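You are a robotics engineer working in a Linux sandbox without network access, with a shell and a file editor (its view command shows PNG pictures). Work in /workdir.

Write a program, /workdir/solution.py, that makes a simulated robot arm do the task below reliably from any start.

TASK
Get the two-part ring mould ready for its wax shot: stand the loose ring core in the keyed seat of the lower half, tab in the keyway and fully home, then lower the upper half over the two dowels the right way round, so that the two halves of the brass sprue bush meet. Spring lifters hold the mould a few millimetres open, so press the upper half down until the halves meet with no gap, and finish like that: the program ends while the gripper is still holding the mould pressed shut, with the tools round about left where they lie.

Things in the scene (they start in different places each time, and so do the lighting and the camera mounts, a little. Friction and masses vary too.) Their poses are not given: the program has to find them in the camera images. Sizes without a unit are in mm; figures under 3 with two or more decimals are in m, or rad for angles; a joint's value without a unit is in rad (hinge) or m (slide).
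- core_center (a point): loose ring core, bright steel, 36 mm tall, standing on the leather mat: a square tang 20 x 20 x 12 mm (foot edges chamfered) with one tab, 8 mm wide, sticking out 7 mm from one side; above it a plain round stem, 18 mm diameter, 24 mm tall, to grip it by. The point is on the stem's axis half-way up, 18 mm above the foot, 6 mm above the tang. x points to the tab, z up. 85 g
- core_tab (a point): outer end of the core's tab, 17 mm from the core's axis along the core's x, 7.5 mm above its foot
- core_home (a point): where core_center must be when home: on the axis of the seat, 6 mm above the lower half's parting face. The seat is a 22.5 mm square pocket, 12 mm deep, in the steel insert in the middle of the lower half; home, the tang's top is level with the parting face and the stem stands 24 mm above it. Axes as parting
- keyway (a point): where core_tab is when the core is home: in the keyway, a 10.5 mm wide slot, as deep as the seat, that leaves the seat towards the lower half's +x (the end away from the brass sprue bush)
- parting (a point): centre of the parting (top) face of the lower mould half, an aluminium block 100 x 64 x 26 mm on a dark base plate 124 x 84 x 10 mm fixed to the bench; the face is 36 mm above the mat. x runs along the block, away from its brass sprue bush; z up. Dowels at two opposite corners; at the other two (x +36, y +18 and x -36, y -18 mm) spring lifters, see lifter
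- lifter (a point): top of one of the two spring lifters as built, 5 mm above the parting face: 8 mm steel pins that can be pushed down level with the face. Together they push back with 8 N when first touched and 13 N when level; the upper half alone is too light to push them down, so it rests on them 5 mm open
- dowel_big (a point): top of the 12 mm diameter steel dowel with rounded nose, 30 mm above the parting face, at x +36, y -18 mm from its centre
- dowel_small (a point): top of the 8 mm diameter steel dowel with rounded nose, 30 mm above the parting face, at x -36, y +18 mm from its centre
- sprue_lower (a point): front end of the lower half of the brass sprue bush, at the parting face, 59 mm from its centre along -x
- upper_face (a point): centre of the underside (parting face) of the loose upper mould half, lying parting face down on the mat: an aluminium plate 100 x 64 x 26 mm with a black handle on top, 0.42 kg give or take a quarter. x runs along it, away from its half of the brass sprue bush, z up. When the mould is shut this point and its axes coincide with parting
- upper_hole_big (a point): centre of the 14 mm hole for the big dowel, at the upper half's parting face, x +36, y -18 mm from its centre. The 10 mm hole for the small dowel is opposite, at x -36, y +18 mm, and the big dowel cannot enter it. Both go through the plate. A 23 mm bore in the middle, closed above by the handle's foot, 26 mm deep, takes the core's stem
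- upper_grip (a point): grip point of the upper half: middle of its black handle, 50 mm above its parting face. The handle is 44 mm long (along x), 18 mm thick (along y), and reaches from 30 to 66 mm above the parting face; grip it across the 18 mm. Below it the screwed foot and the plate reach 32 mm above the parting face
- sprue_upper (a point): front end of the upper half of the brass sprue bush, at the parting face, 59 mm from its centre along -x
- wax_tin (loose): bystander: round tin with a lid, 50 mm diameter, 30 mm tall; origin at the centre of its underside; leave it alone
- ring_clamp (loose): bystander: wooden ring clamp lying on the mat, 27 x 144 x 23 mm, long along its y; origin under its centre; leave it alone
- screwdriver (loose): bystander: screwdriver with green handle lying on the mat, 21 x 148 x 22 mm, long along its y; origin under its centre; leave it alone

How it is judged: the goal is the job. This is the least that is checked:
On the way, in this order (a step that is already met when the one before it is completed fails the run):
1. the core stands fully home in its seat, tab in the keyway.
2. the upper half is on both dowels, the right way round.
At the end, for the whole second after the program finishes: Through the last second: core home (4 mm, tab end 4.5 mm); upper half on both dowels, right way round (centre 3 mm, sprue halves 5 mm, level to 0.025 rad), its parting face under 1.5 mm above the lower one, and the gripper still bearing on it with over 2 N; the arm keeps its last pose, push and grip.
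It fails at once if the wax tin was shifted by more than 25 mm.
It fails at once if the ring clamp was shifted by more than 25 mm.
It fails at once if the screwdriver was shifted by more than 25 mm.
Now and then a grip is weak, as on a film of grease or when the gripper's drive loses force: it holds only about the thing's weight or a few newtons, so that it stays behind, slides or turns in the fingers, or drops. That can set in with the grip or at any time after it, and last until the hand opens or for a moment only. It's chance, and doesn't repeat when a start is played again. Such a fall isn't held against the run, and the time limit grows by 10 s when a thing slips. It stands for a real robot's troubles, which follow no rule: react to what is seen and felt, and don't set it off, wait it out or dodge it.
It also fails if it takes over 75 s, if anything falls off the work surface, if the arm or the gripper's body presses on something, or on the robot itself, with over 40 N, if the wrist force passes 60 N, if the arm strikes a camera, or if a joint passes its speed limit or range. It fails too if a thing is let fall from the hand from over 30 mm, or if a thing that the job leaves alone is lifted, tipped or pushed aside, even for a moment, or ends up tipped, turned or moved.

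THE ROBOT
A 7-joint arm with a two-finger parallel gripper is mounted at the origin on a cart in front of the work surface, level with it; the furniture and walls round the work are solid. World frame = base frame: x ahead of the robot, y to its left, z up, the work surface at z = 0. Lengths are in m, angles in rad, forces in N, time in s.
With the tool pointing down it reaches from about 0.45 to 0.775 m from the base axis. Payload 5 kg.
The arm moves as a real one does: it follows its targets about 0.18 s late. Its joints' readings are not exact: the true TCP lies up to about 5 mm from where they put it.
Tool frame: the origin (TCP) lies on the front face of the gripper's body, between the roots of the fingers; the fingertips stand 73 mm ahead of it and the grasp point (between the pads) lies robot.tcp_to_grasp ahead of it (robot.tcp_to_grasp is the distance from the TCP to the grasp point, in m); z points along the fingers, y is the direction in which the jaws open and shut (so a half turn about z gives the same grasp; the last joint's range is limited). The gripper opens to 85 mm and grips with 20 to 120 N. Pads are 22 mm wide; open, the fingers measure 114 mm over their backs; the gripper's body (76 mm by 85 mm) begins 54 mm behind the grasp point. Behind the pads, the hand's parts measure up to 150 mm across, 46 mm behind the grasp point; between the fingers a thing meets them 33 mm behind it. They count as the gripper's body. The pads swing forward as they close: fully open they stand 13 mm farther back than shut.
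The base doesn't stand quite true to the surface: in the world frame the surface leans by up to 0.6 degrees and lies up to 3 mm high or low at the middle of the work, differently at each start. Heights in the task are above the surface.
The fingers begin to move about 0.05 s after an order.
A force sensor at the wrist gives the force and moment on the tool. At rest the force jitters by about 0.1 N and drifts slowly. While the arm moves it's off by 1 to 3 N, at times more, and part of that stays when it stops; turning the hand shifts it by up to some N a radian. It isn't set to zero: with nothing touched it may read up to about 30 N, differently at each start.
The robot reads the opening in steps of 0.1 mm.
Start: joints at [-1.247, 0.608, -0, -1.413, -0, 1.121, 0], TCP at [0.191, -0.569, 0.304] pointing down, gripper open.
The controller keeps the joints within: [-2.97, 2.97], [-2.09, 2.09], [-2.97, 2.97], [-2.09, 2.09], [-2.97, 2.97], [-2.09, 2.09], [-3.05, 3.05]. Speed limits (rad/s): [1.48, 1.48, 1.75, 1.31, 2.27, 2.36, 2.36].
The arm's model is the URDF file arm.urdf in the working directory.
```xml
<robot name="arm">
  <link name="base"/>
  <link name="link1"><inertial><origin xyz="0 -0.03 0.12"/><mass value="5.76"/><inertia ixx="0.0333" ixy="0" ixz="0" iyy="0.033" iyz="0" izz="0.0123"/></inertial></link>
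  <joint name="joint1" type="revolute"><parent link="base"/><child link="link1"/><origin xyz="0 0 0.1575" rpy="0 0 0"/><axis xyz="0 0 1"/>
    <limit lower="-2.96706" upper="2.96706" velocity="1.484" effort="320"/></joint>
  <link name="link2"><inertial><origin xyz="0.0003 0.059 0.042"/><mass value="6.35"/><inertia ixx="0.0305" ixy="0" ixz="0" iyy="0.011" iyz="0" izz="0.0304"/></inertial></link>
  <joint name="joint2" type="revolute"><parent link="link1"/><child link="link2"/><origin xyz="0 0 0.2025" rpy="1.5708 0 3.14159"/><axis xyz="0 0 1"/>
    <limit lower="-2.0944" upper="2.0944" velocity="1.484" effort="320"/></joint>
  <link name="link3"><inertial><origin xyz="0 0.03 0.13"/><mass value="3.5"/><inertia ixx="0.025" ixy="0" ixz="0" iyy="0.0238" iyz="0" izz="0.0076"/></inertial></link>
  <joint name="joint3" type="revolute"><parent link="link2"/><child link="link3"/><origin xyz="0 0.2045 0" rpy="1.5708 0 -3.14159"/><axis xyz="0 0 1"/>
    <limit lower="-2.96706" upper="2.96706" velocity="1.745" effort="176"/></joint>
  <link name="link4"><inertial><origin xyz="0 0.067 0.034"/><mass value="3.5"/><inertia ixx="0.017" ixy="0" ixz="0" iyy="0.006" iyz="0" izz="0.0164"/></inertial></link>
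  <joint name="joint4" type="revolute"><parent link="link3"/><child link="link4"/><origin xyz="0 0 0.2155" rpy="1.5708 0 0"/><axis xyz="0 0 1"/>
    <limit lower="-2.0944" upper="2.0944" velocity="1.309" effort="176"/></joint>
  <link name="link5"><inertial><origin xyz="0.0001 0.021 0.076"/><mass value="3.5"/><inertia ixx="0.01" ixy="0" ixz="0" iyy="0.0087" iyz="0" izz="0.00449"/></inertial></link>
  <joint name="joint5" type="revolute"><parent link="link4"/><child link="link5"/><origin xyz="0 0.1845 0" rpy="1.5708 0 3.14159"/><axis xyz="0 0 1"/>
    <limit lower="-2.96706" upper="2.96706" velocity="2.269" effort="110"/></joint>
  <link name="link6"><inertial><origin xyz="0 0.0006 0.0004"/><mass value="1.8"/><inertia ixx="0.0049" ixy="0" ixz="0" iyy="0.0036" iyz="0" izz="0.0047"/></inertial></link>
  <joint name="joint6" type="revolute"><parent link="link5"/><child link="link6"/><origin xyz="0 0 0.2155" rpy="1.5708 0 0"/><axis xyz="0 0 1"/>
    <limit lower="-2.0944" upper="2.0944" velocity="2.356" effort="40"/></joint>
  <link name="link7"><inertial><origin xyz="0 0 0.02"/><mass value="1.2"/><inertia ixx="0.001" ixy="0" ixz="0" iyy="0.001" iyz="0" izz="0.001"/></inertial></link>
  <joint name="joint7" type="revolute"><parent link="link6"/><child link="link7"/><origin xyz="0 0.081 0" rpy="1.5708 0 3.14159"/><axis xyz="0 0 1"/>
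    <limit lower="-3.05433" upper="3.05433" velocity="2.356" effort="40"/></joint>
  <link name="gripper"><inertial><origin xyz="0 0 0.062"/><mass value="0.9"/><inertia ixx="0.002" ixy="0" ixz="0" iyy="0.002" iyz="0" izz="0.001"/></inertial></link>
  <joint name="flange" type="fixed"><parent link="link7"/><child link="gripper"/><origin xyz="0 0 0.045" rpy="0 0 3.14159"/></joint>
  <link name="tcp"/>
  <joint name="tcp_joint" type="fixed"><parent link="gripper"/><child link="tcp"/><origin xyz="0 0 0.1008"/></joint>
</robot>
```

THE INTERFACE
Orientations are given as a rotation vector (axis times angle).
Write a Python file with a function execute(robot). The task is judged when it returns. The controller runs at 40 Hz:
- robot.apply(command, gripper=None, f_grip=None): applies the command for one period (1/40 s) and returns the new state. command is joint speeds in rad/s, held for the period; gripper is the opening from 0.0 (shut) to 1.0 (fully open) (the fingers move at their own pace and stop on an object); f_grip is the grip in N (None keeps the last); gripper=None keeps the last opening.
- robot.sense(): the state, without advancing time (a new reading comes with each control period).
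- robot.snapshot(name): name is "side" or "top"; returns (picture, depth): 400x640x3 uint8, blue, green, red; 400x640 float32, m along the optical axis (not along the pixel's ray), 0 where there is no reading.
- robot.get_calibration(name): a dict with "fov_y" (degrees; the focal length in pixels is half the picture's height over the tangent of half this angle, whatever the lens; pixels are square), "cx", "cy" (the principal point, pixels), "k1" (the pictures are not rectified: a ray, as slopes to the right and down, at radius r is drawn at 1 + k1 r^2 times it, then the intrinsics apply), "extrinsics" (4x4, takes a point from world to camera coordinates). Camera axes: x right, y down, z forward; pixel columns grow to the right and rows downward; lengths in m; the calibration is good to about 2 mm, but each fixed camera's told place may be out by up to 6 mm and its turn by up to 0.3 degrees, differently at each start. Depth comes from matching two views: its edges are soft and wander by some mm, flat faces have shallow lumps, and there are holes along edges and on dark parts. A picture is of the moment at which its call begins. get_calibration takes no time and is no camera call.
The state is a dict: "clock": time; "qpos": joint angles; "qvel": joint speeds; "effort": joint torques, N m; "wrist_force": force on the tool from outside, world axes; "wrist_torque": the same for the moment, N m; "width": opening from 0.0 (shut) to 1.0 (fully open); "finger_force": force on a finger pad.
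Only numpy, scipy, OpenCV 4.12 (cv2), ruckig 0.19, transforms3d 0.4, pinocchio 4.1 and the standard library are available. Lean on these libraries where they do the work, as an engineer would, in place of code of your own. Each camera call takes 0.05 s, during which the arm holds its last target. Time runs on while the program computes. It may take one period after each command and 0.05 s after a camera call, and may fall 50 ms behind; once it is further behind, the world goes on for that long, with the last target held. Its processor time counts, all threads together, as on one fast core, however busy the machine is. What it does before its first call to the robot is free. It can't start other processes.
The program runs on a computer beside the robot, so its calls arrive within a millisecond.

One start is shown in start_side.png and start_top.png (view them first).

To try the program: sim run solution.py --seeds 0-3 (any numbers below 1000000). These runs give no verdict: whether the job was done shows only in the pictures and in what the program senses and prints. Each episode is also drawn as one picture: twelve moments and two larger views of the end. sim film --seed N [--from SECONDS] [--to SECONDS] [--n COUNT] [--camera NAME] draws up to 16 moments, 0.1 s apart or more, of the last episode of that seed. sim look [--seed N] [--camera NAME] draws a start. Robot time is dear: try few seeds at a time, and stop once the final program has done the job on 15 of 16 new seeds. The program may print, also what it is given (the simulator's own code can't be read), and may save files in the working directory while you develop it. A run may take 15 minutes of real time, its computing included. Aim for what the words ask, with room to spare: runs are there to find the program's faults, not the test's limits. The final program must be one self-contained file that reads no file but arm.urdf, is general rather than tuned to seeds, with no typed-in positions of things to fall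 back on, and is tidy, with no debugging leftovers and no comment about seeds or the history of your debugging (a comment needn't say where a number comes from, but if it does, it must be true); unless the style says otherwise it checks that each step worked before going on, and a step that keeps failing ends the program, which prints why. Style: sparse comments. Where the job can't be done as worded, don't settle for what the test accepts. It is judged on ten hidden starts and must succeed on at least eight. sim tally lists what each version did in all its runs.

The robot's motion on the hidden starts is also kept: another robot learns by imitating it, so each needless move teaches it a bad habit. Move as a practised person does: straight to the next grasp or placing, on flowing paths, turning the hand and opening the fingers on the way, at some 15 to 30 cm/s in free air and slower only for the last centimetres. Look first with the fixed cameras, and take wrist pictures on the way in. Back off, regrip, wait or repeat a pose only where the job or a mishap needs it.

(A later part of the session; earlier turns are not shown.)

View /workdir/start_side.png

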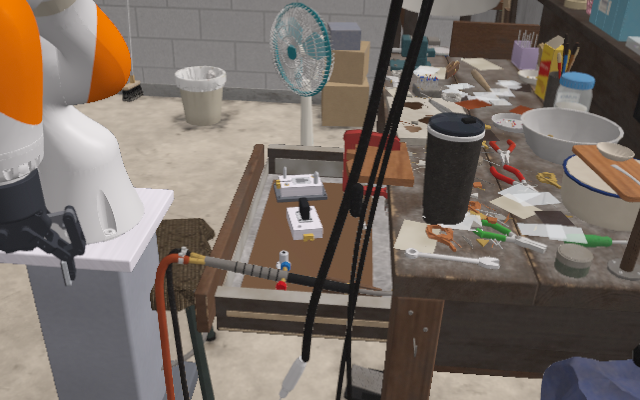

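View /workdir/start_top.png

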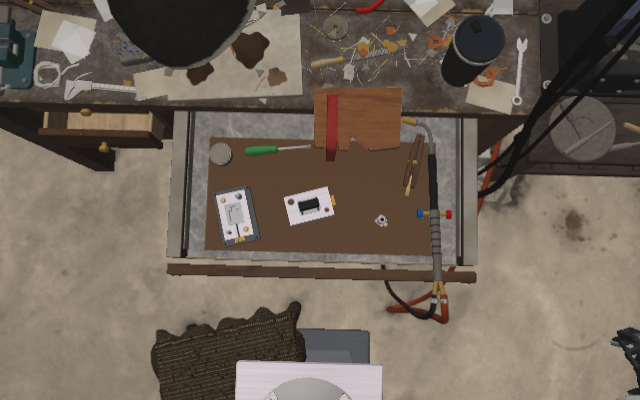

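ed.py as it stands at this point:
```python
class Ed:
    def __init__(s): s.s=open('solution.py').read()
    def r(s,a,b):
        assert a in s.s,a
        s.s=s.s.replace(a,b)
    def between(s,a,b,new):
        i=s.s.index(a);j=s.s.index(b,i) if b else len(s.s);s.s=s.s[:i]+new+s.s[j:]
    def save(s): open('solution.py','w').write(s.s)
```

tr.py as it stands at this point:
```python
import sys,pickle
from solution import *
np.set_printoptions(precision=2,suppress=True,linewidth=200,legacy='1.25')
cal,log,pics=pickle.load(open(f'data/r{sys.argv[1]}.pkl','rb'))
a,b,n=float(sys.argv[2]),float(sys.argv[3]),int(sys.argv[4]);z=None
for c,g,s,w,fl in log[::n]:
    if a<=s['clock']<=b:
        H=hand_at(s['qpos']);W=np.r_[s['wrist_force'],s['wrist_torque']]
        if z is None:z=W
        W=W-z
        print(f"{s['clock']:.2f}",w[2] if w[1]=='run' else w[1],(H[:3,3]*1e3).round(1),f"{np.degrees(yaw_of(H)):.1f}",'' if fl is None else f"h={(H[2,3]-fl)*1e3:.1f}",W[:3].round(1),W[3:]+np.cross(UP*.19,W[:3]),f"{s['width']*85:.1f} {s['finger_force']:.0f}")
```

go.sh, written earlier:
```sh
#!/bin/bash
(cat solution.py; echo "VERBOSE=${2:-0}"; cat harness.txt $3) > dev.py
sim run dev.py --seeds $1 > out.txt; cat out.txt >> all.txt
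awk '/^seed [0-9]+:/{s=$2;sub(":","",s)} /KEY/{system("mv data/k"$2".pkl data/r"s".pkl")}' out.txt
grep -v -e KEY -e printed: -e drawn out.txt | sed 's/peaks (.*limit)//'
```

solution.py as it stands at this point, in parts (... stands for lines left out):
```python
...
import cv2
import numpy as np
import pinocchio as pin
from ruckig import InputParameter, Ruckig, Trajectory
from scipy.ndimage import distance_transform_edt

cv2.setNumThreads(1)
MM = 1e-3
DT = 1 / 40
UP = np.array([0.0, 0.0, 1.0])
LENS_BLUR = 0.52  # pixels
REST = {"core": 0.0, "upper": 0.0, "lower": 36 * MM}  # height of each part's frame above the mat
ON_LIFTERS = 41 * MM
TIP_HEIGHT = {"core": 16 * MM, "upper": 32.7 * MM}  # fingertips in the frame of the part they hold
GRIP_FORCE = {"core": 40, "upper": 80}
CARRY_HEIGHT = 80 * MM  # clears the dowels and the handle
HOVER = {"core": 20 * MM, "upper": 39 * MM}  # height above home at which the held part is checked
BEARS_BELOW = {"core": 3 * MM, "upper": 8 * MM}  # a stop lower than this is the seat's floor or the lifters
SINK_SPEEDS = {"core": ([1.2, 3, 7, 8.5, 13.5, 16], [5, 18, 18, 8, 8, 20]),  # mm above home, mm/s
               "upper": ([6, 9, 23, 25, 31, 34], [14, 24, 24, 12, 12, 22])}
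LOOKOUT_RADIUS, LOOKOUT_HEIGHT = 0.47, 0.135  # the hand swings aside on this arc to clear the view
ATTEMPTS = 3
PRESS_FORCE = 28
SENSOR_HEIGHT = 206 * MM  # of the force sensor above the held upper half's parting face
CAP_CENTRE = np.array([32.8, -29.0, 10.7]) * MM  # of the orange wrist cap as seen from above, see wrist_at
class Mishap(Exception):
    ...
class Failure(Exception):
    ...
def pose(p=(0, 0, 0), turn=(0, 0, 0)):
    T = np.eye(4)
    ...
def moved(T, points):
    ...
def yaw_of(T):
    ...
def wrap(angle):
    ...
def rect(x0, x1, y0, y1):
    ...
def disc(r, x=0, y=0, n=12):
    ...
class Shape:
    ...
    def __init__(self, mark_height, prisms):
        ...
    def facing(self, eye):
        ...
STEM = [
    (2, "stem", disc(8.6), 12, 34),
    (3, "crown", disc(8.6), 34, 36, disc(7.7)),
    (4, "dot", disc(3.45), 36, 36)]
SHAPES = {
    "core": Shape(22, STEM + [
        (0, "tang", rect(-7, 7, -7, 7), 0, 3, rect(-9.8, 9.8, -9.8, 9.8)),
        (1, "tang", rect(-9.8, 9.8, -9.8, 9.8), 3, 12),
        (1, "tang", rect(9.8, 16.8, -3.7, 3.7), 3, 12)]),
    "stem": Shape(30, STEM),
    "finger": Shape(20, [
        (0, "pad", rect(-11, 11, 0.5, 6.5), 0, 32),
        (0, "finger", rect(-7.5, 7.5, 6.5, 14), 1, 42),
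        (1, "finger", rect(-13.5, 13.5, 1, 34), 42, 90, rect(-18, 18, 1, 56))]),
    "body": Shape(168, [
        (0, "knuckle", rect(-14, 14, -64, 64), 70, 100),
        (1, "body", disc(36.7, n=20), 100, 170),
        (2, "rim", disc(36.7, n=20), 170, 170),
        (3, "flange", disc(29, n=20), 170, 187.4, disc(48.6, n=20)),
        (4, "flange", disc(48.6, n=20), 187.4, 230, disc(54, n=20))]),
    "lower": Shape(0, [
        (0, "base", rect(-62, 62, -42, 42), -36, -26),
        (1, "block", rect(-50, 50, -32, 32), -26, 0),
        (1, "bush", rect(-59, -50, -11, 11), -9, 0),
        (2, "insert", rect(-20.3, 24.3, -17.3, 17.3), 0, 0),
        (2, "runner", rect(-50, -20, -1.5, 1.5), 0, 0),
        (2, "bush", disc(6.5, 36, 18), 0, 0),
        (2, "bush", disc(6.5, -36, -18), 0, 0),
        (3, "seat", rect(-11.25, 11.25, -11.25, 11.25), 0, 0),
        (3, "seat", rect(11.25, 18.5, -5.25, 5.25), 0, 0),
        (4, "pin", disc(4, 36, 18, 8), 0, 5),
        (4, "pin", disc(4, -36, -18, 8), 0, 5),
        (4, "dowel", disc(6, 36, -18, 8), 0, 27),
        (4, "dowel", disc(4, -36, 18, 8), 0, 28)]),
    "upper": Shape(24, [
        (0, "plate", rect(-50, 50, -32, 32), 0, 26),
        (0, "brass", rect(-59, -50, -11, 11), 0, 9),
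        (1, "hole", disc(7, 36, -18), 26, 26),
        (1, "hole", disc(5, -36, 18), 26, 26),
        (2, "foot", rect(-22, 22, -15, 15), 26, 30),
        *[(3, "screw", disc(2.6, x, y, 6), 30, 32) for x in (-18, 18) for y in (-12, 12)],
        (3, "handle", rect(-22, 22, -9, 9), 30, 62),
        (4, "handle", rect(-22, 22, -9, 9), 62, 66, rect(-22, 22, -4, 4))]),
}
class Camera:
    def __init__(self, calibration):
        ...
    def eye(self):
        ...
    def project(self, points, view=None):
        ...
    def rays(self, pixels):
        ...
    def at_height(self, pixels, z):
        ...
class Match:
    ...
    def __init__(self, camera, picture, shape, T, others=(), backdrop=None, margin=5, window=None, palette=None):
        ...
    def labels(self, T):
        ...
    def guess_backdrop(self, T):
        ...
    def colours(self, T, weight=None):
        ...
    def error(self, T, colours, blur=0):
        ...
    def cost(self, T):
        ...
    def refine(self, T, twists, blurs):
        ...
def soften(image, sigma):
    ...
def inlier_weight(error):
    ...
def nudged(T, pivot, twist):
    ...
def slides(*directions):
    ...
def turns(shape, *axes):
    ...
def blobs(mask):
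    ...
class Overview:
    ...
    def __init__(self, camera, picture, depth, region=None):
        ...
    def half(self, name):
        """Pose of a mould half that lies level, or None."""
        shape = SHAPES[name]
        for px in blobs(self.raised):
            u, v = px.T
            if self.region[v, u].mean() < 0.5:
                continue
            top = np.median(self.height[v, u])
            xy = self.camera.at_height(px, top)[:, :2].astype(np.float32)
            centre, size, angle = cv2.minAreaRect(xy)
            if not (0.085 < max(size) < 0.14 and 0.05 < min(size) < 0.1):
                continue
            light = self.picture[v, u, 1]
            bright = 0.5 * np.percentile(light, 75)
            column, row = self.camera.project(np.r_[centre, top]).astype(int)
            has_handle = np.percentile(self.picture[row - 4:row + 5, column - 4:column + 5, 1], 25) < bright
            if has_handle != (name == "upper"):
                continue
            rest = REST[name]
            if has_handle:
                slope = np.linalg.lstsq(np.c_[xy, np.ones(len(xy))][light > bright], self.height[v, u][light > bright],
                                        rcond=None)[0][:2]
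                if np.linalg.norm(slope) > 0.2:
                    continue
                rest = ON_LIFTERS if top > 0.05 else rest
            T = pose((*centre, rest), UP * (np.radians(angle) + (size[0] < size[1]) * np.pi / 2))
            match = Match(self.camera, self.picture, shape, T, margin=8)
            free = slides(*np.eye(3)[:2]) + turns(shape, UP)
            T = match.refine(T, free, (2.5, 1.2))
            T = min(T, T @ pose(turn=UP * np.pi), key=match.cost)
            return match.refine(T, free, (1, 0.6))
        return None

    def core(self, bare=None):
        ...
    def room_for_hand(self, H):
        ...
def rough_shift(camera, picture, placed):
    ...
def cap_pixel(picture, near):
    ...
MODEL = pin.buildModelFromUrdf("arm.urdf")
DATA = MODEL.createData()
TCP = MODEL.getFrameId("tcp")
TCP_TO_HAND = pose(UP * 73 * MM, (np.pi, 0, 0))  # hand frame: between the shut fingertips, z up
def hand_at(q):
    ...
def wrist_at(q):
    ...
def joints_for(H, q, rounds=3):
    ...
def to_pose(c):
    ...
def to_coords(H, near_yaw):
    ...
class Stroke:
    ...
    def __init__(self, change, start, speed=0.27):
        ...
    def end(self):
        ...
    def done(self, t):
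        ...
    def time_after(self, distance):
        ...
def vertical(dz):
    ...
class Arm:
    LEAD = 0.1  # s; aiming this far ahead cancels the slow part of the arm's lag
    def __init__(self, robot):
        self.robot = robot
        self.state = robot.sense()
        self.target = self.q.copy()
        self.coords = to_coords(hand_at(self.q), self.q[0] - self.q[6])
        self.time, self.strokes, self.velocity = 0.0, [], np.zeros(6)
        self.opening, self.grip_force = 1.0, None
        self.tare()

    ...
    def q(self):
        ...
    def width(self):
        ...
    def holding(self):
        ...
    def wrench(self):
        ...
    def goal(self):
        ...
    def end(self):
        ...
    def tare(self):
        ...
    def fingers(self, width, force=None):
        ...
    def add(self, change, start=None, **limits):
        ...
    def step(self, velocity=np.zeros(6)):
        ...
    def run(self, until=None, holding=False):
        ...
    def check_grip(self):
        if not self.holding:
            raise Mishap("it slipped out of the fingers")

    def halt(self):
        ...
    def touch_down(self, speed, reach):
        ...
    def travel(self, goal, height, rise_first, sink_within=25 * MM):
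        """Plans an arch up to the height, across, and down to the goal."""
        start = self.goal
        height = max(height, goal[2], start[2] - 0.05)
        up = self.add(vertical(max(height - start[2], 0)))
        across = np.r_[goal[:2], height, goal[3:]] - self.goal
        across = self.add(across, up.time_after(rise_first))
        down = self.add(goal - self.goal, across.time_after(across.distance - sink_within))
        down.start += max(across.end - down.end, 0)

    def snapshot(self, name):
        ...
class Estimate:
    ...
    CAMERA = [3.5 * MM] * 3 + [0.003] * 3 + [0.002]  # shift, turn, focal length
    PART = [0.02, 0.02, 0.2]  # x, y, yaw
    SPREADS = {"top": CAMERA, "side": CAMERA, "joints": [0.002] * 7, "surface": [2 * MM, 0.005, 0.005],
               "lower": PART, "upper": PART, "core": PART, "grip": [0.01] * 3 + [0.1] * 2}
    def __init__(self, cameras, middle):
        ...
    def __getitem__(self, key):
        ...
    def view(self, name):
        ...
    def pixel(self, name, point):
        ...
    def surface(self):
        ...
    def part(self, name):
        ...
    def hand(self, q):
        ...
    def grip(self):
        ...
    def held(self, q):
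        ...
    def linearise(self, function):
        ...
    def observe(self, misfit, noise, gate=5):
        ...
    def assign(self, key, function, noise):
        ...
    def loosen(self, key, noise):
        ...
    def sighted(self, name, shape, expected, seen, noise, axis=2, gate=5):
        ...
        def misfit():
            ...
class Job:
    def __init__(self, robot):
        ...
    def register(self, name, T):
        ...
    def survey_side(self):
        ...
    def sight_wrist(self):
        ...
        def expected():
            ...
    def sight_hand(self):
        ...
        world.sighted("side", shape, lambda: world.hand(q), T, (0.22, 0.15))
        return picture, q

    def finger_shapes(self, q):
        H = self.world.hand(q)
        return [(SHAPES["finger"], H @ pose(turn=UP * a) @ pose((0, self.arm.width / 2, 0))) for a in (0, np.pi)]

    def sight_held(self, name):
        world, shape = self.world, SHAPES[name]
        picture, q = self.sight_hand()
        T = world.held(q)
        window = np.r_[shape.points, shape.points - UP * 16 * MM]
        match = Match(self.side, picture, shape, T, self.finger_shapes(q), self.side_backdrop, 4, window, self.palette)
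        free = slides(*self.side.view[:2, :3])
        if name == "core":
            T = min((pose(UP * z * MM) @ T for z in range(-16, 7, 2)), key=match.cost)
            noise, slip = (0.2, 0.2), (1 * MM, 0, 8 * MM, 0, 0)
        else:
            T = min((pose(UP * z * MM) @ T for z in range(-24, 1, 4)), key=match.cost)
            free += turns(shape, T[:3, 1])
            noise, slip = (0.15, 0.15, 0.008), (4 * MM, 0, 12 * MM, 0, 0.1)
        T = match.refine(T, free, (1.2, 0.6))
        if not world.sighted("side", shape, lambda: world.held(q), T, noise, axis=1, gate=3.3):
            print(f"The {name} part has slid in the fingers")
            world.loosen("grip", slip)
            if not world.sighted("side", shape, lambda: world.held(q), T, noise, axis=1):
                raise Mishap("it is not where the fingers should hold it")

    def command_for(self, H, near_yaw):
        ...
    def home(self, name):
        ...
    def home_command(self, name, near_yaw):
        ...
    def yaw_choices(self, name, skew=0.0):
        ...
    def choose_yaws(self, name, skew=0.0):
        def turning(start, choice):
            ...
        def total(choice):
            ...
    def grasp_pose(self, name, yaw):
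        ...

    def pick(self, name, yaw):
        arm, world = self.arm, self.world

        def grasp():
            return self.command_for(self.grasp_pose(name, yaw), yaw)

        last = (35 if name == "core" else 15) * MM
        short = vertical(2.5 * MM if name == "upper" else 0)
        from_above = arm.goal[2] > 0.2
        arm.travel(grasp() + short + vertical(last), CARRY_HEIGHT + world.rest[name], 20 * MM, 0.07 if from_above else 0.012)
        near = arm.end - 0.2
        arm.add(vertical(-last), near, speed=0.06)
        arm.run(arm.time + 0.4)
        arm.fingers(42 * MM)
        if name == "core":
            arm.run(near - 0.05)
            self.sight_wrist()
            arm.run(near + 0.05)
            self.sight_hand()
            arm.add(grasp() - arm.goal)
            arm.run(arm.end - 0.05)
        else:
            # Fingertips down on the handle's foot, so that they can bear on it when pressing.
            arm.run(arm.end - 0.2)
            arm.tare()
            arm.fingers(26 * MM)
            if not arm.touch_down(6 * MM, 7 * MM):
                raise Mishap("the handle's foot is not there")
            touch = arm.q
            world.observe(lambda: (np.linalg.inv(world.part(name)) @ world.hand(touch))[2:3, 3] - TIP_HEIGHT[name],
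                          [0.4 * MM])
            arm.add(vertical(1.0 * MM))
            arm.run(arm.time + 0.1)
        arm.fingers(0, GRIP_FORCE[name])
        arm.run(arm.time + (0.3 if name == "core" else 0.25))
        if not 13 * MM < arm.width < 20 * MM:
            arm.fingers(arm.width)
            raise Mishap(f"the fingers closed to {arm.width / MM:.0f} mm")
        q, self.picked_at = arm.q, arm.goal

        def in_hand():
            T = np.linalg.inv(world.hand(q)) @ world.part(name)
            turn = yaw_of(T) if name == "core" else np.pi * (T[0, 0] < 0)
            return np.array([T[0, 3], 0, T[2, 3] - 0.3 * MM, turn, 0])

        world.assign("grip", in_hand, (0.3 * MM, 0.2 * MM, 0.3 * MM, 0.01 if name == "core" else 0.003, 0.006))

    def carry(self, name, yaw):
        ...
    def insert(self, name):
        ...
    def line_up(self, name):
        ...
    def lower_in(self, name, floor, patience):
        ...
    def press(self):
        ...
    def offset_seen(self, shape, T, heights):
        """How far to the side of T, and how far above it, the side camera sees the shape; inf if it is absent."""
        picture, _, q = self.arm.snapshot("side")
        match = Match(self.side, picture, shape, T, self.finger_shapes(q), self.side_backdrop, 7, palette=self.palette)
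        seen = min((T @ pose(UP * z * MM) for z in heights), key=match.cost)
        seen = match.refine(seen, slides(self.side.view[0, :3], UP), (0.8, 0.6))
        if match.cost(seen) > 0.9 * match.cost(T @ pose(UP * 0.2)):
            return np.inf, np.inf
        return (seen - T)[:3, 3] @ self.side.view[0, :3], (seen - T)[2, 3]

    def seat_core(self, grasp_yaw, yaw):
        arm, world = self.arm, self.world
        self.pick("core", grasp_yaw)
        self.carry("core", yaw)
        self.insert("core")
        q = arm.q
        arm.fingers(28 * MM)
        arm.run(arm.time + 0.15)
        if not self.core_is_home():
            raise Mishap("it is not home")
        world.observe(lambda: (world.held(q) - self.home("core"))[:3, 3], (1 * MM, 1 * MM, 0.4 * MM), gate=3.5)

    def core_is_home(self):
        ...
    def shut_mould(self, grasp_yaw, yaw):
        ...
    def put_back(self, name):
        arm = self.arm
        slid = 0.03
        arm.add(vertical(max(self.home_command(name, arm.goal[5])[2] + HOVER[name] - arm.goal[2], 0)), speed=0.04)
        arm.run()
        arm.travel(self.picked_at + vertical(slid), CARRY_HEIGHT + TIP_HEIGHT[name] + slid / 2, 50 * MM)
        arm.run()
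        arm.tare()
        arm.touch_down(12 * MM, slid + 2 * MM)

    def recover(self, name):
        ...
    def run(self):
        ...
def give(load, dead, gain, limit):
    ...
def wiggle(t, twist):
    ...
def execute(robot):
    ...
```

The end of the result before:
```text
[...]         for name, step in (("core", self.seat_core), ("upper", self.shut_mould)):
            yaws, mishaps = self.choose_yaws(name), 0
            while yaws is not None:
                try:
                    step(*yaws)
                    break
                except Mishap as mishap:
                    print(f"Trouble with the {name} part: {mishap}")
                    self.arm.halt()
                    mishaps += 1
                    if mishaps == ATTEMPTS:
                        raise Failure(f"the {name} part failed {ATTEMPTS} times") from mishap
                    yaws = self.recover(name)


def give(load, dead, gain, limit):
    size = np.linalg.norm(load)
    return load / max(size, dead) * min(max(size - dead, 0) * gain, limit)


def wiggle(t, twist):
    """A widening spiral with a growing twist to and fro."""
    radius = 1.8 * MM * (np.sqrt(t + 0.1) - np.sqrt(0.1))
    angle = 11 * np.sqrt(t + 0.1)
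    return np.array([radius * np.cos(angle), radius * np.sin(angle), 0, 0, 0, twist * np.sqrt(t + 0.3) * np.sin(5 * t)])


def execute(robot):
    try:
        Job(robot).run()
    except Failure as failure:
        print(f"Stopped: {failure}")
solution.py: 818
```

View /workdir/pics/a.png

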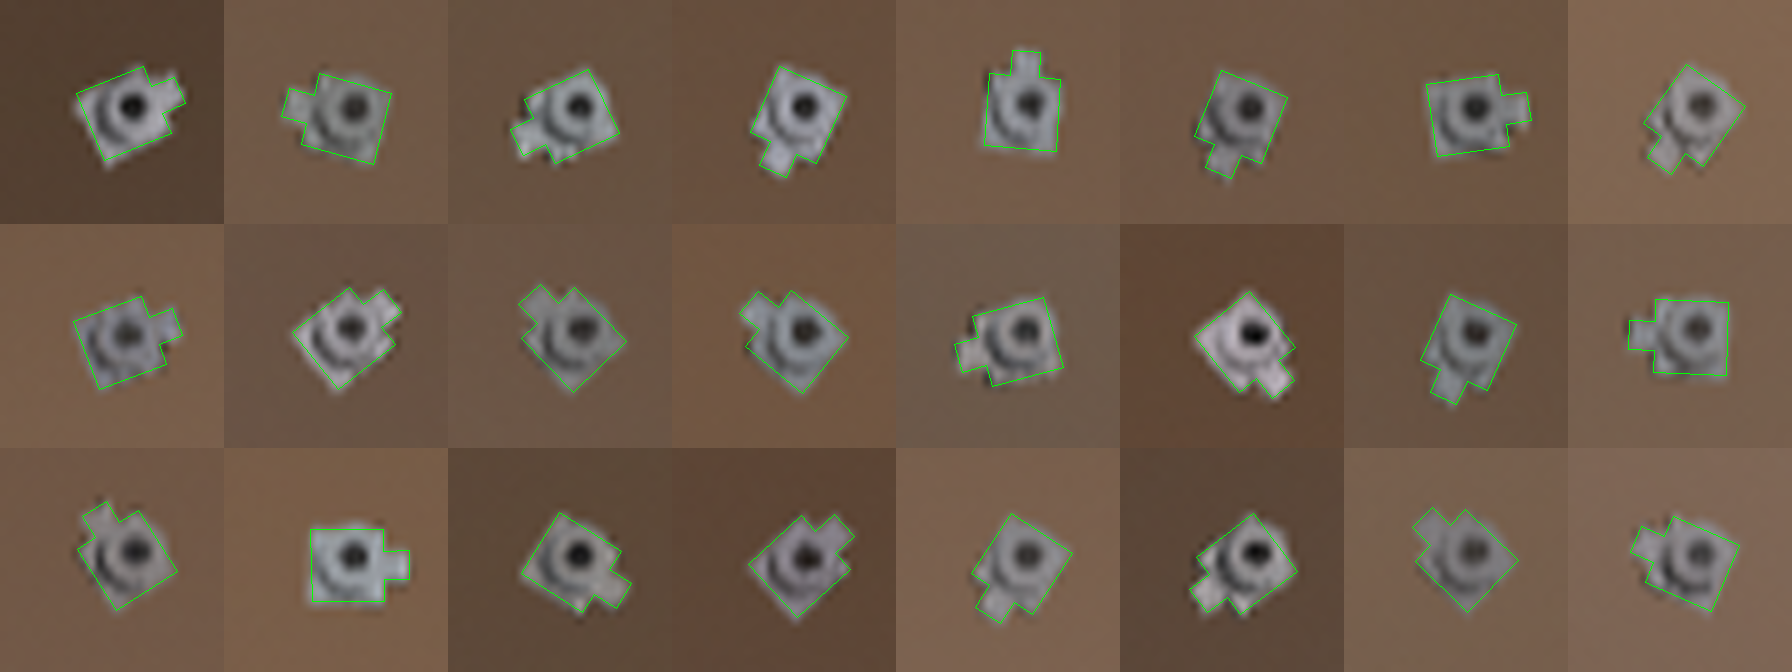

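```bash
cd /workdir; python3 - <<'E'
from ed import *
e=Ed()
e.r("bright = 0.5 *","bright = 0.56 *");e.r("> 0.9 * match.cost","> 0.95 * match.cost")
e.r("max(height, goal[2], start[2] - 0.05)","max(height, goal[2], min(start[2], LOOKOUT_HEIGHT))")
e.r('''        from_above = arm.goal[2] > 0.2
''','''        sink_within = (70 if arm.goal[2] > 0.2 else 12) * MM
''')
e.r("0.07 if from_above else 0.012)","sink_within)")
e.r("        slid = 0.03\n","        slid = 30 * MM  # the most that the part can hang below its grip\n")
e.r("ON_LIFTERS = 41 * MM\n","ON_LIFTERS = 41 * MM  # the same for the upper half when it rests on the lifters\n")
e.save()
E
python3 - <<'E'
from solution import *
import glob,pickle
ok=0
for f in glob.glob('data/[cs]*.pkl'):
    d=pickle.load(open(f,'rb'));o=Overview(Camera(d['top_cal']),*d['top'][0]);ok+=o.half('lower') is not None and o.half('upper') is not None
print(ok,'of 36')
E
sim run solution.py --seeds 100-105 | tee final.txt | grep -v printed: | sed 's/peaks (.*limit)//'
```

```text
36 of 36
seed 100: ran (17.99 s, 0.19 s of it while the program computed)
  : {'wrist_N': 24.56, 'joint_speed': 0.79}
    Core home: seen +0.5 mm from its height
    Mould shut: gap seen +0.1 mm, pressed with 28 N
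seed 101: ran (22.05 s, 0.2 s of it while the program computed)
  : {'wrist_N': 23.86, 'joint_speed': 0.72}
    Core home: seen +0.6 mm from its height
    Trouble with the upper part: it slipped out of the fingers
    Mould shut: gap seen -0.4 mm, pressed with 27 N
seed 102: ran (16.99 s, 0.14 s of it while the program computed)
  : {'wrist_N': 24.27, 'joint_speed': 0.87}
    Core home: seen +0.8 mm from its height
    Mould shut: gap seen +0.1 mm, pressed with 26 N
seed 103: ran (16.51 s, 0.16 s of it while the program computed)
  : {'wrist_N': 23.02, 'joint_speed': 0.89}
    Core home: seen +0.0 mm from its height
    Mould shut: gap seen +0.3 mm, pressed with 26 N
seed 104: ran (17.48 s, 0.18 s of it while the program computed)
  : {'wrist_N': 24.51, 'joint_speed': 0.89}
    Core home: seen +0.5 mm from its height
    Mould shut: gap seen -0.1 mm, pressed with 26 N
seed 105: stopped at 10.40 s: the force at the wrist passed 60 N (10.4 s, 0.17 s of it while the program computed)
  : {'wrist_N': 60.1, 'joint_speed': 0.52}
    Core home: seen +0.9 mm from its height
seed 100 drawn, picture: /workdir/pics/film_68_100.png
seed 101 drawn, picture: /workdir/pics/film_68_101.png
seed 102 drawn, picture: /workdir/pics/film_68_102.png
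seed 103 drawn, picture: /workdir/pics/film_68_103.png
seed 104 drawn, picture: /workdir/pics/film_68_104.png
seed 105 drawn, picture: /workdir/pics/film_68_105.png
6 run
```

```bash
cd /workdir; sim film --seed 105 --from 9.3 --to 10.4 --n 12 --camera side; cp "$(ls -t pics/*105*.png | head -1)" pics/b.png; sed -i 's/>52: raise/>40: raise/' harness.txt; ./go.sh 105 1 | cut -c1-160; python3 tr.py 105 9.5 11 1
```

View /workdir/pics/b.png

```text
picture: /workdir/pics/part_0_105.png
seed 105: ran (17.65 s, 0.17 s of it while the program computed)
  : {'wrist_N': 24.24, 'joint_speed': 0.51}
     obs survey_side [ 2.52 -1.14] True
     obs survey_side [-0.   -0.13] True
     obs survey_side [0.04 0.18] True
     obs sight_wrist [6.4  0.87] True
     obs sight_hand [-1.15 -0.28] True
     obs sight_wrist [-0.45  2.08] True
     obs sight_hand [ 0.79 -0.33] True
     obs sight_held [-0.98  0.16] True
    Core home: seen +0.8 mm from its height
     obs seat_core [1.9  0.46 1.6 ] True
     obs pick [1.01] True
     obs sight_wrist [-1.15  0.31] True
     obs sight_hand [ 0.19 -0.27] True
     obs sight_held [-0.13 -0.02  0.02] True
    Mould shut: gap seen -0.8 mm, pressed with 27 N
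    grip events [(5.78, 'carry', 16.6, 32), (5.8, 'carry', 17.3, 13), (5.83, 'carry', 17.6, 6), (5.85, 'carry', 16.3, 43)]
1 run
9.50 pick [480.9 153.6  80.2] 83.0  [0. 0. 0.] [0. 0. 0.] 42.0 0
9.53 pick [480.6 149.   80.2] 80.9  [-0.5 -0.2  0.3] [ 0.03 -0.11  0.02] 42.0 0
9.55 pick [480.3 144.3  80.2] 78.8  [-0.9  0.2  0. ] [-0.07 -0.18  0.01] 42.0 0
9.57 pick [480.1 139.4  80.1] 76.5  [-0.8  0.5  0.1] [-0.12 -0.16  0.02] 42.0 0
9.60 pick [479.8 134.4  80.1] 74.3  [-1.3  0.1 -0.9] [-0.05 -0.26  0.03] 42.0 0
9.62 pick [479.5 129.4  80.1] 72.0  [-0.8 -0.1 -1.2] [-0.04 -0.16  0.04] 42.0 0
9.65 pick [479.2 124.4  80.1] 69.7  [-1.3 -1.  -1.3] [ 0.14 -0.27  0.02] 42.0 0
9.68 pick [478.9 119.4  80.1] 67.4  [-0.  -0.  -1.4] [-0.07 -0.06  0.05] 42.0 0
9.70 pick [478.6 114.4  80. ] 65.1  [0.5 0.6 0.2] [-0.19  0.04  0.05] 42.0 0
9.72 pick [478.3 109.4  80. ] 62.8  [-0.5  0.7  1. ] [-0.2  -0.16  0.02] 42.0 0
9.75 pick [478.  104.4  80. ] 60.5  [-1.  -0.1  1. ] [-0.09 -0.24  0.06] 42.0 0
9.78 pick [477.7  99.4  80. ] 58.2  [-1.1 -0.3  0.4] [-0.03 -0.25  0.06] 42.0 0
9.80 pick [477.4  94.4  80. ] 55.9  [-0.6  0.4  1.1] [-0.18 -0.15  0.05] 42.0 0
9.82 pick [477.1  89.4  80. ] 53.6  [-1.   0.1  0.9] [-0.12 -0.22  0.06] 42.0 0
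9.85 pick [476.7  84.5  80. ] 51.3  [-0.6  0.5  0.8] [-0.19 -0.16  0.07] 42.0 0
9.88 pick [476.4  79.5  80. ] 49.0  [-0.4 -0.2  0.6] [-0.06 -0.11  0.07] 42.0 0
9.90 pick [476.1  74.5  80. ] 46.7  [-0.7 -0.5 -0.2] [-0.03 -0.19  0.07] 42.0 0
9.93 pick [475.8  69.6  80. ] 44.4  [-1.2 -1.1 -0.5] [ 0.09 -0.27  0.07] 42.0 0
9.95 pick [475.5  64.6  80. ] 42.1  [-0.9 -0.6  0.7] [ 0.   -0.21  0.06] 42.0 0
9.97 pick [475.2  59.6  80. ] 39.8  [-0.1  0.5  0.7] [-0.23 -0.08  0.08] 42.0 0
10.00 pick [474.9  54.7  80. ] 37.5  [-0.7 -0.8  0.6] [ 0.03 -0.17  0.08] 42.0 0
10.03 pick [474.5  49.7  80. ] 35.2  [-0.1 -0.1 -0.2] [-0.13 -0.07  0.11] 42.0 0
10.05 pick [474.2  44.7  80. ] 32.9  [ 0.   0.1 -0.5] [-0.15 -0.05  0.09] 42.0 0
10.07 pick [473.9  39.8  80. ] 30.6  [ 0.  -0.4  0.4] [-0.07 -0.06  0.08] 42.0 0
10.10 pick [473.6  34.8  80. ] 28.3  [ 0.  -0.4 -0.2] [-0.05 -0.05  0.09] 42.0 0
10.12 pick [473.3  29.9  80. ] 26.1  [-1.4  0.7  0.6] [-0.31 -0.33  0.09] 42.0 0
10.15 pick [473.   25.1  80. ] 23.8  [-0.5  0.3  0.6] [-0.23 -0.15  0.09] 42.0 0
10.18 pick [472.7  20.4  80. ] 21.7  [-1.  -0.5  0.1] [-0.1  -0.24  0.09] 42.0 0
10.20 pick [472.4  16.   80. ] 19.7  [-1.  -1.   0.1] [-0.04 -0.24  0.1 ] 42.0 0
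10.22 pick [472.1  11.8  80. ] 17.7  [-1.1 -0.3  0. ] [-0.16 -0.27  0.1 ] 42.0 0
10.25 pick [471.8   8.   80. ] 16.0  [-1.4 -1.1 -0.2] [-0.04 -0.31  0.12] 42.0 0
10.28 pick [471.6   4.6  80. ] 14.5  [-1.  -1.1  0.4] [-0.07 -0.24  0.1 ] 42.0 0
10.30 pick [471.3   1.7  79.9] 13.1  [-0.2 -1.6  0.6] [ 0.04 -0.07  0.1 ] 42.0 0
10.32 pick [471.1  -0.7  79.7] 12.0  [-0.7 -1.1  1.5] [-0.06 -0.18  0.09] 42.0 0
10.35 pick [471.   -2.7  79.3] 11.1  [-1.1 -1.   1.6] [-0.07 -0.27  0.11] 42.0 0
10.38 pick [470.9  -4.3  78.6] 10.4  [-1.3 -1.2  1.2] [-0.04 -0.28  0.11] 42.0 0
10.40 pick [470.8  -5.4  77.5] 9.9  [-1.1 -0.3  1.5] [-0.21 -0.25  0.1 ] 42.0 0
10.43 pick [470.8  -6.1  76. ] 9.5  [-1.1 -0.1  1.3] [-0.24 -0.26  0.11] 42.0 0
10.45 pick [470.7  -6.6  74. ] 9.3  [-0.9 -0.   1.3] [-0.24 -0.21  0.1 ] 42.0 0
10.47 pick [470.7  -6.8  71.7] 9.1  [-1.3 -0.   1.3] [-0.2  -0.31  0.1 ] 42.0 0
10.50 pick [470.7  -6.9  69.2] 9.1  [-1.1  0.   1.2] [-0.2  -0.24  0.13] 42.0 0
10.53 pick [470.7  -6.9  66.6] 9.1  [-0.9  0.2  1. ] [-0.24 -0.24  0.11] 42.0 0
10.55 pick [470.7  -6.9  63.9] 9.1  [-0.4  0.5  0.5] [-0.29 -0.13  0.1 ] 42.0 0
10.57 pick [470.6  -6.8  61.3] 9.1  [-0.7  0.8  0.3] [-0.35 -0.19  0.12] 42.0 0
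10.60 pick [470.6  -6.8  58.8] 9.1  [-1.1  0.3 -0. ] [-0.24 -0.26  0.11] 42.0 0
10.62 pick [470.5  -6.7  56.5] 9.1  [-1.5  0.  -0.7] [-0.2  -0.33  0.11] 42.0 0
10.65 pick [470.5  -6.7  54.4] 9.1  [-1.3 -0.4 -1. ] [-0.1  -0.31  0.12] 42.0 0
10.68 pick [470.5  -6.6  52.5] 9.1  [-1.4  0.9 -0.4] [-0.35 -0.33  0.11] 42.0 0
10.70 pick [470.5  -6.6  50.7] 9.1  [-1.5  0.9 -0.4] [-0.39 -0.34  0.09] 42.0 0
10.72 pick [470.5  -6.6  49.1] 9.1  [-1.4  0.8  0.3] [-0.33 -0.33  0.1 ] 42.0 0
10.75 pick [470.5  -6.6  47.4] 9.1  [-1.1  0.1 -0.3] [-0.22 -0.26  0.14] 42.0 0
10.78 touch_down [470.5  -6.6  45.8] 9.2  [-0.7  0.2 -0.5] [-0.21 -0.22  0.12] 42.0 0
10.80 touch_down [470.5  -6.6  44.3] 9.2  [-0.8  0.1 -0. ] [-0.22 -0.19  0.12] 42.0 0
10.82 touch_down [470.5  -6.6  42.7] 9.2  [-0.4  0.  -0.3] [-0.19 -0.13  0.14] 39.6 0
10.85 touch_down [470.5  -6.6  41.2] 9.2  [-0.5 -0.2 -0.5] [-0.15 -0.16  0.12] 36.1 0
10.88 touch_down [470.5  -6.6  39.7] 9.2  [-0.6  0.4 -0.4] [-0.27 -0.18  0.1 ] 32.4 0
10.90 touch_down [470.4  -6.6  38.5] 9.2  [-0.9  0.1 -0.9] [-0.21 -0.23  0.1 ] 28.8 0
10.93 touch_down [470.4  -6.6  37.4] 9.2  [-1.   0.1 -0.8] [-0.2  -0.26  0.12] 26.5 0
10.95 touch_down [470.4  -6.6  36.7] 9.2  [-1.1  0.2 -0.7] [-0.24 -0.25  0.12] 26.1 0
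10.97 touch_down [470.4  -6.6  36.2] 9.2  [-1.1  0.1 -0.5] [-0.24 -0.26  0.1 ] 26.0 0
11.00 touch_down [470.4  -6.6  35.9] 9.2  [-1.   0.4 -0.2] [-0.27 -0.25  0.11] 26.0 0
```

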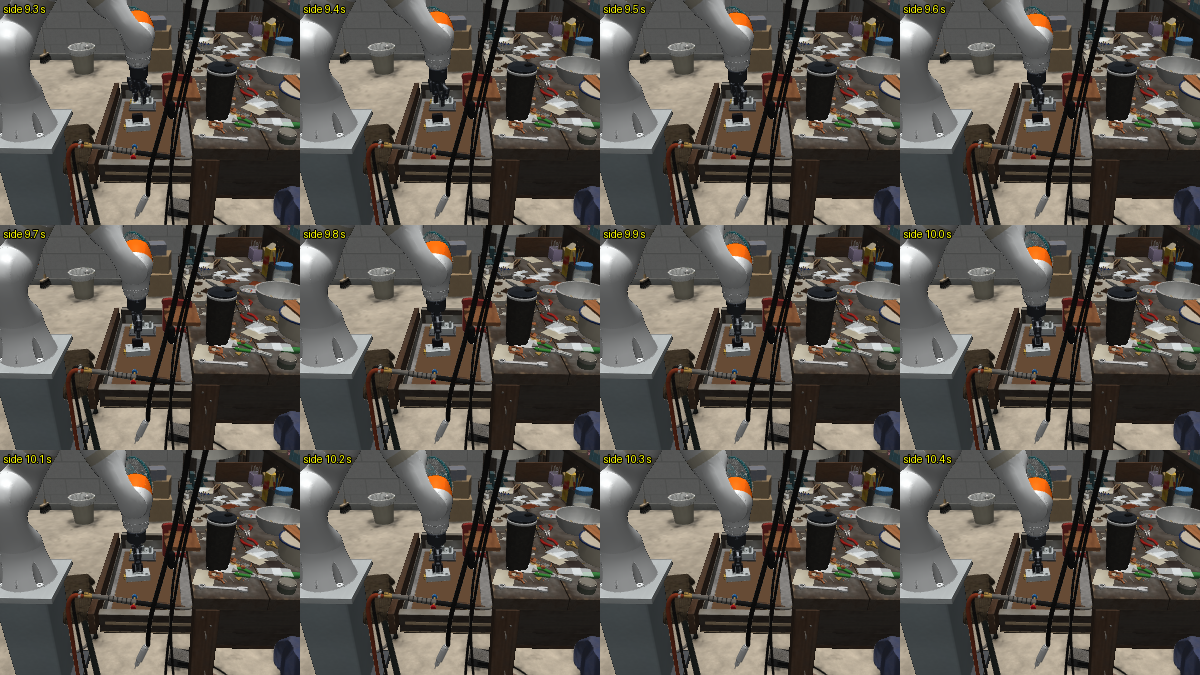

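```bash
cd /workdir; python3 - <<'E'
from ed import *
e=Ed()
e.r('vertical(2.5 * MM if name == "upper" else 0)','vertical(5.5 * MM if name == "upper" else 0)')
e.r('(35 if name == "core" else 15)','(35 if name == "core" else 12)')
e.r("arm.touch_down(6 * MM, 7 * MM)","arm.touch_down(6.5 * MM, 10 * MM)")
e.r("self.opening, self.grip_force = 1.0, None","self.opening, self.grip_force, self.grip_faltered = 1.0, None, False")
e.r('''            raise Mishap("it slipped out of the fingers")
''','''            raise Mishap("it slipped out of the fingers")
        self.grip_faltered |= self.state["finger_force"] < 0.3 * self.grip_force
''')
e.r('''    def sight_held(self, name):
        world, shape = self.world, SHAPES[name]
''','''    def allow_for_weak_grip(self, name):
        if self.arm.grip_faltered:
            self.world.loosen("grip", SLIP[name])
            self.arm.grip_faltered = False

    def sight_held(self, name):
        world, shape = self.world, SHAPES[name]
        self.allow_for_weak_grip(name)
''')
e.r("noise, slip = (0.2, 0.2), (1 * MM, 0, 8 * MM, 0, 0)","noise = (0.2, 0.2)")
e.r("noise, slip = (0.15, 0.15, 0.008), (4 * MM, 0, 12 * MM, 0, 0.1)","noise = (0.15, 0.15, 0.008)")
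e.r('world.loosen("grip", slip)','world.loosen("grip", SLIP[name])')
e.r("CARRY_HEIGHT = 80",'SLIP = {"core": (1 * MM, 0, 8 * MM, 0, 0), "upper": (4 * MM, 0, 12 * MM, 0, 0.1)}  # x, y, z, yaw, pitch in the hand\nCARRY_HEIGHT = 80')
e.r('''            raise Mishap("it is not home")
''','''            raise Mishap("it is not home")
        self.allow_for_weak_grip("core")
''')
e.r("(1 * MM, 1 * MM, 0.4 * MM)","(1 * MM, 1 * MM, 0.6 * MM)")
e.r("        q, self.picked_at = arm.q, arm.goal\n","        q, self.picked_at, arm.grip_faltered = arm.q, arm.goal, False\n")
e.save()
E
f(){ sim run solution.py --seeds $1 | tee -a final2.txt | grep -v -e printed: -e drawn | sed 's/peaks (.*limit)//'; }; f 105; f 200-205
```

```text
seed 105: ran (17.29 s, 0.17 s of it while the program computed)
  : {'wrist_N': 23.86, 'joint_speed': 0.52}
    Core home: seen +0.6 mm from its height
    Mould shut: gap seen -0.7 mm, pressed with 27 N
1 run
seed 200: ran (17.24 s, 0.14 s of it while the program computed)
  : {'wrist_N': 21.8, 'joint_speed': 0.89}
    Core home: seen +0.1 mm from its height
    Mould shut: gap seen +0.0 mm, pressed with 26 N
seed 201: ran (17.58 s, 0.13 s of it while the program computed)
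  : {'wrist_N': 22.69, 'joint_speed': 0.53}
    Core home: seen +0.3 mm from its height
    Mould shut: gap seen -0.0 mm, pressed with 26 N
seed 202: ran (17.36 s, 0.16 s of it while the program computed)
  : {'wrist_N': 24.02, 'joint_speed': 0.89}
    Core home: seen +0.4 mm from its height
    Mould shut: gap seen -0.2 mm, pressed with 27 N
seed 203: ran (16.97 s, 0.2 s of it while the program computed)
  : {'wrist_N': 23.55, 'joint_speed': 0.84}
    Core home: seen +0.4 mm from its height
    Mould shut: gap seen -0.6 mm, pressed with 27 N
seed 204: ran (17.65 s, 0.17 s of it while the program computed)
  : {'wrist_N': 23.09, 'joint_speed': 0.61}
    Core home: seen +0.7 mm from its height
    Mould shut: gap seen -0.1 mm, pressed with 27 N
seed 205: ran (17.62 s, 0.3 s of it while the program computed)
  : {'wrist_N': 24.06, 'joint_speed': 0.53}
    Core home: seen +0.7 mm from its height
    Mould shut: gap seen +0.1 mm, pressed with 26 N
6 run
```

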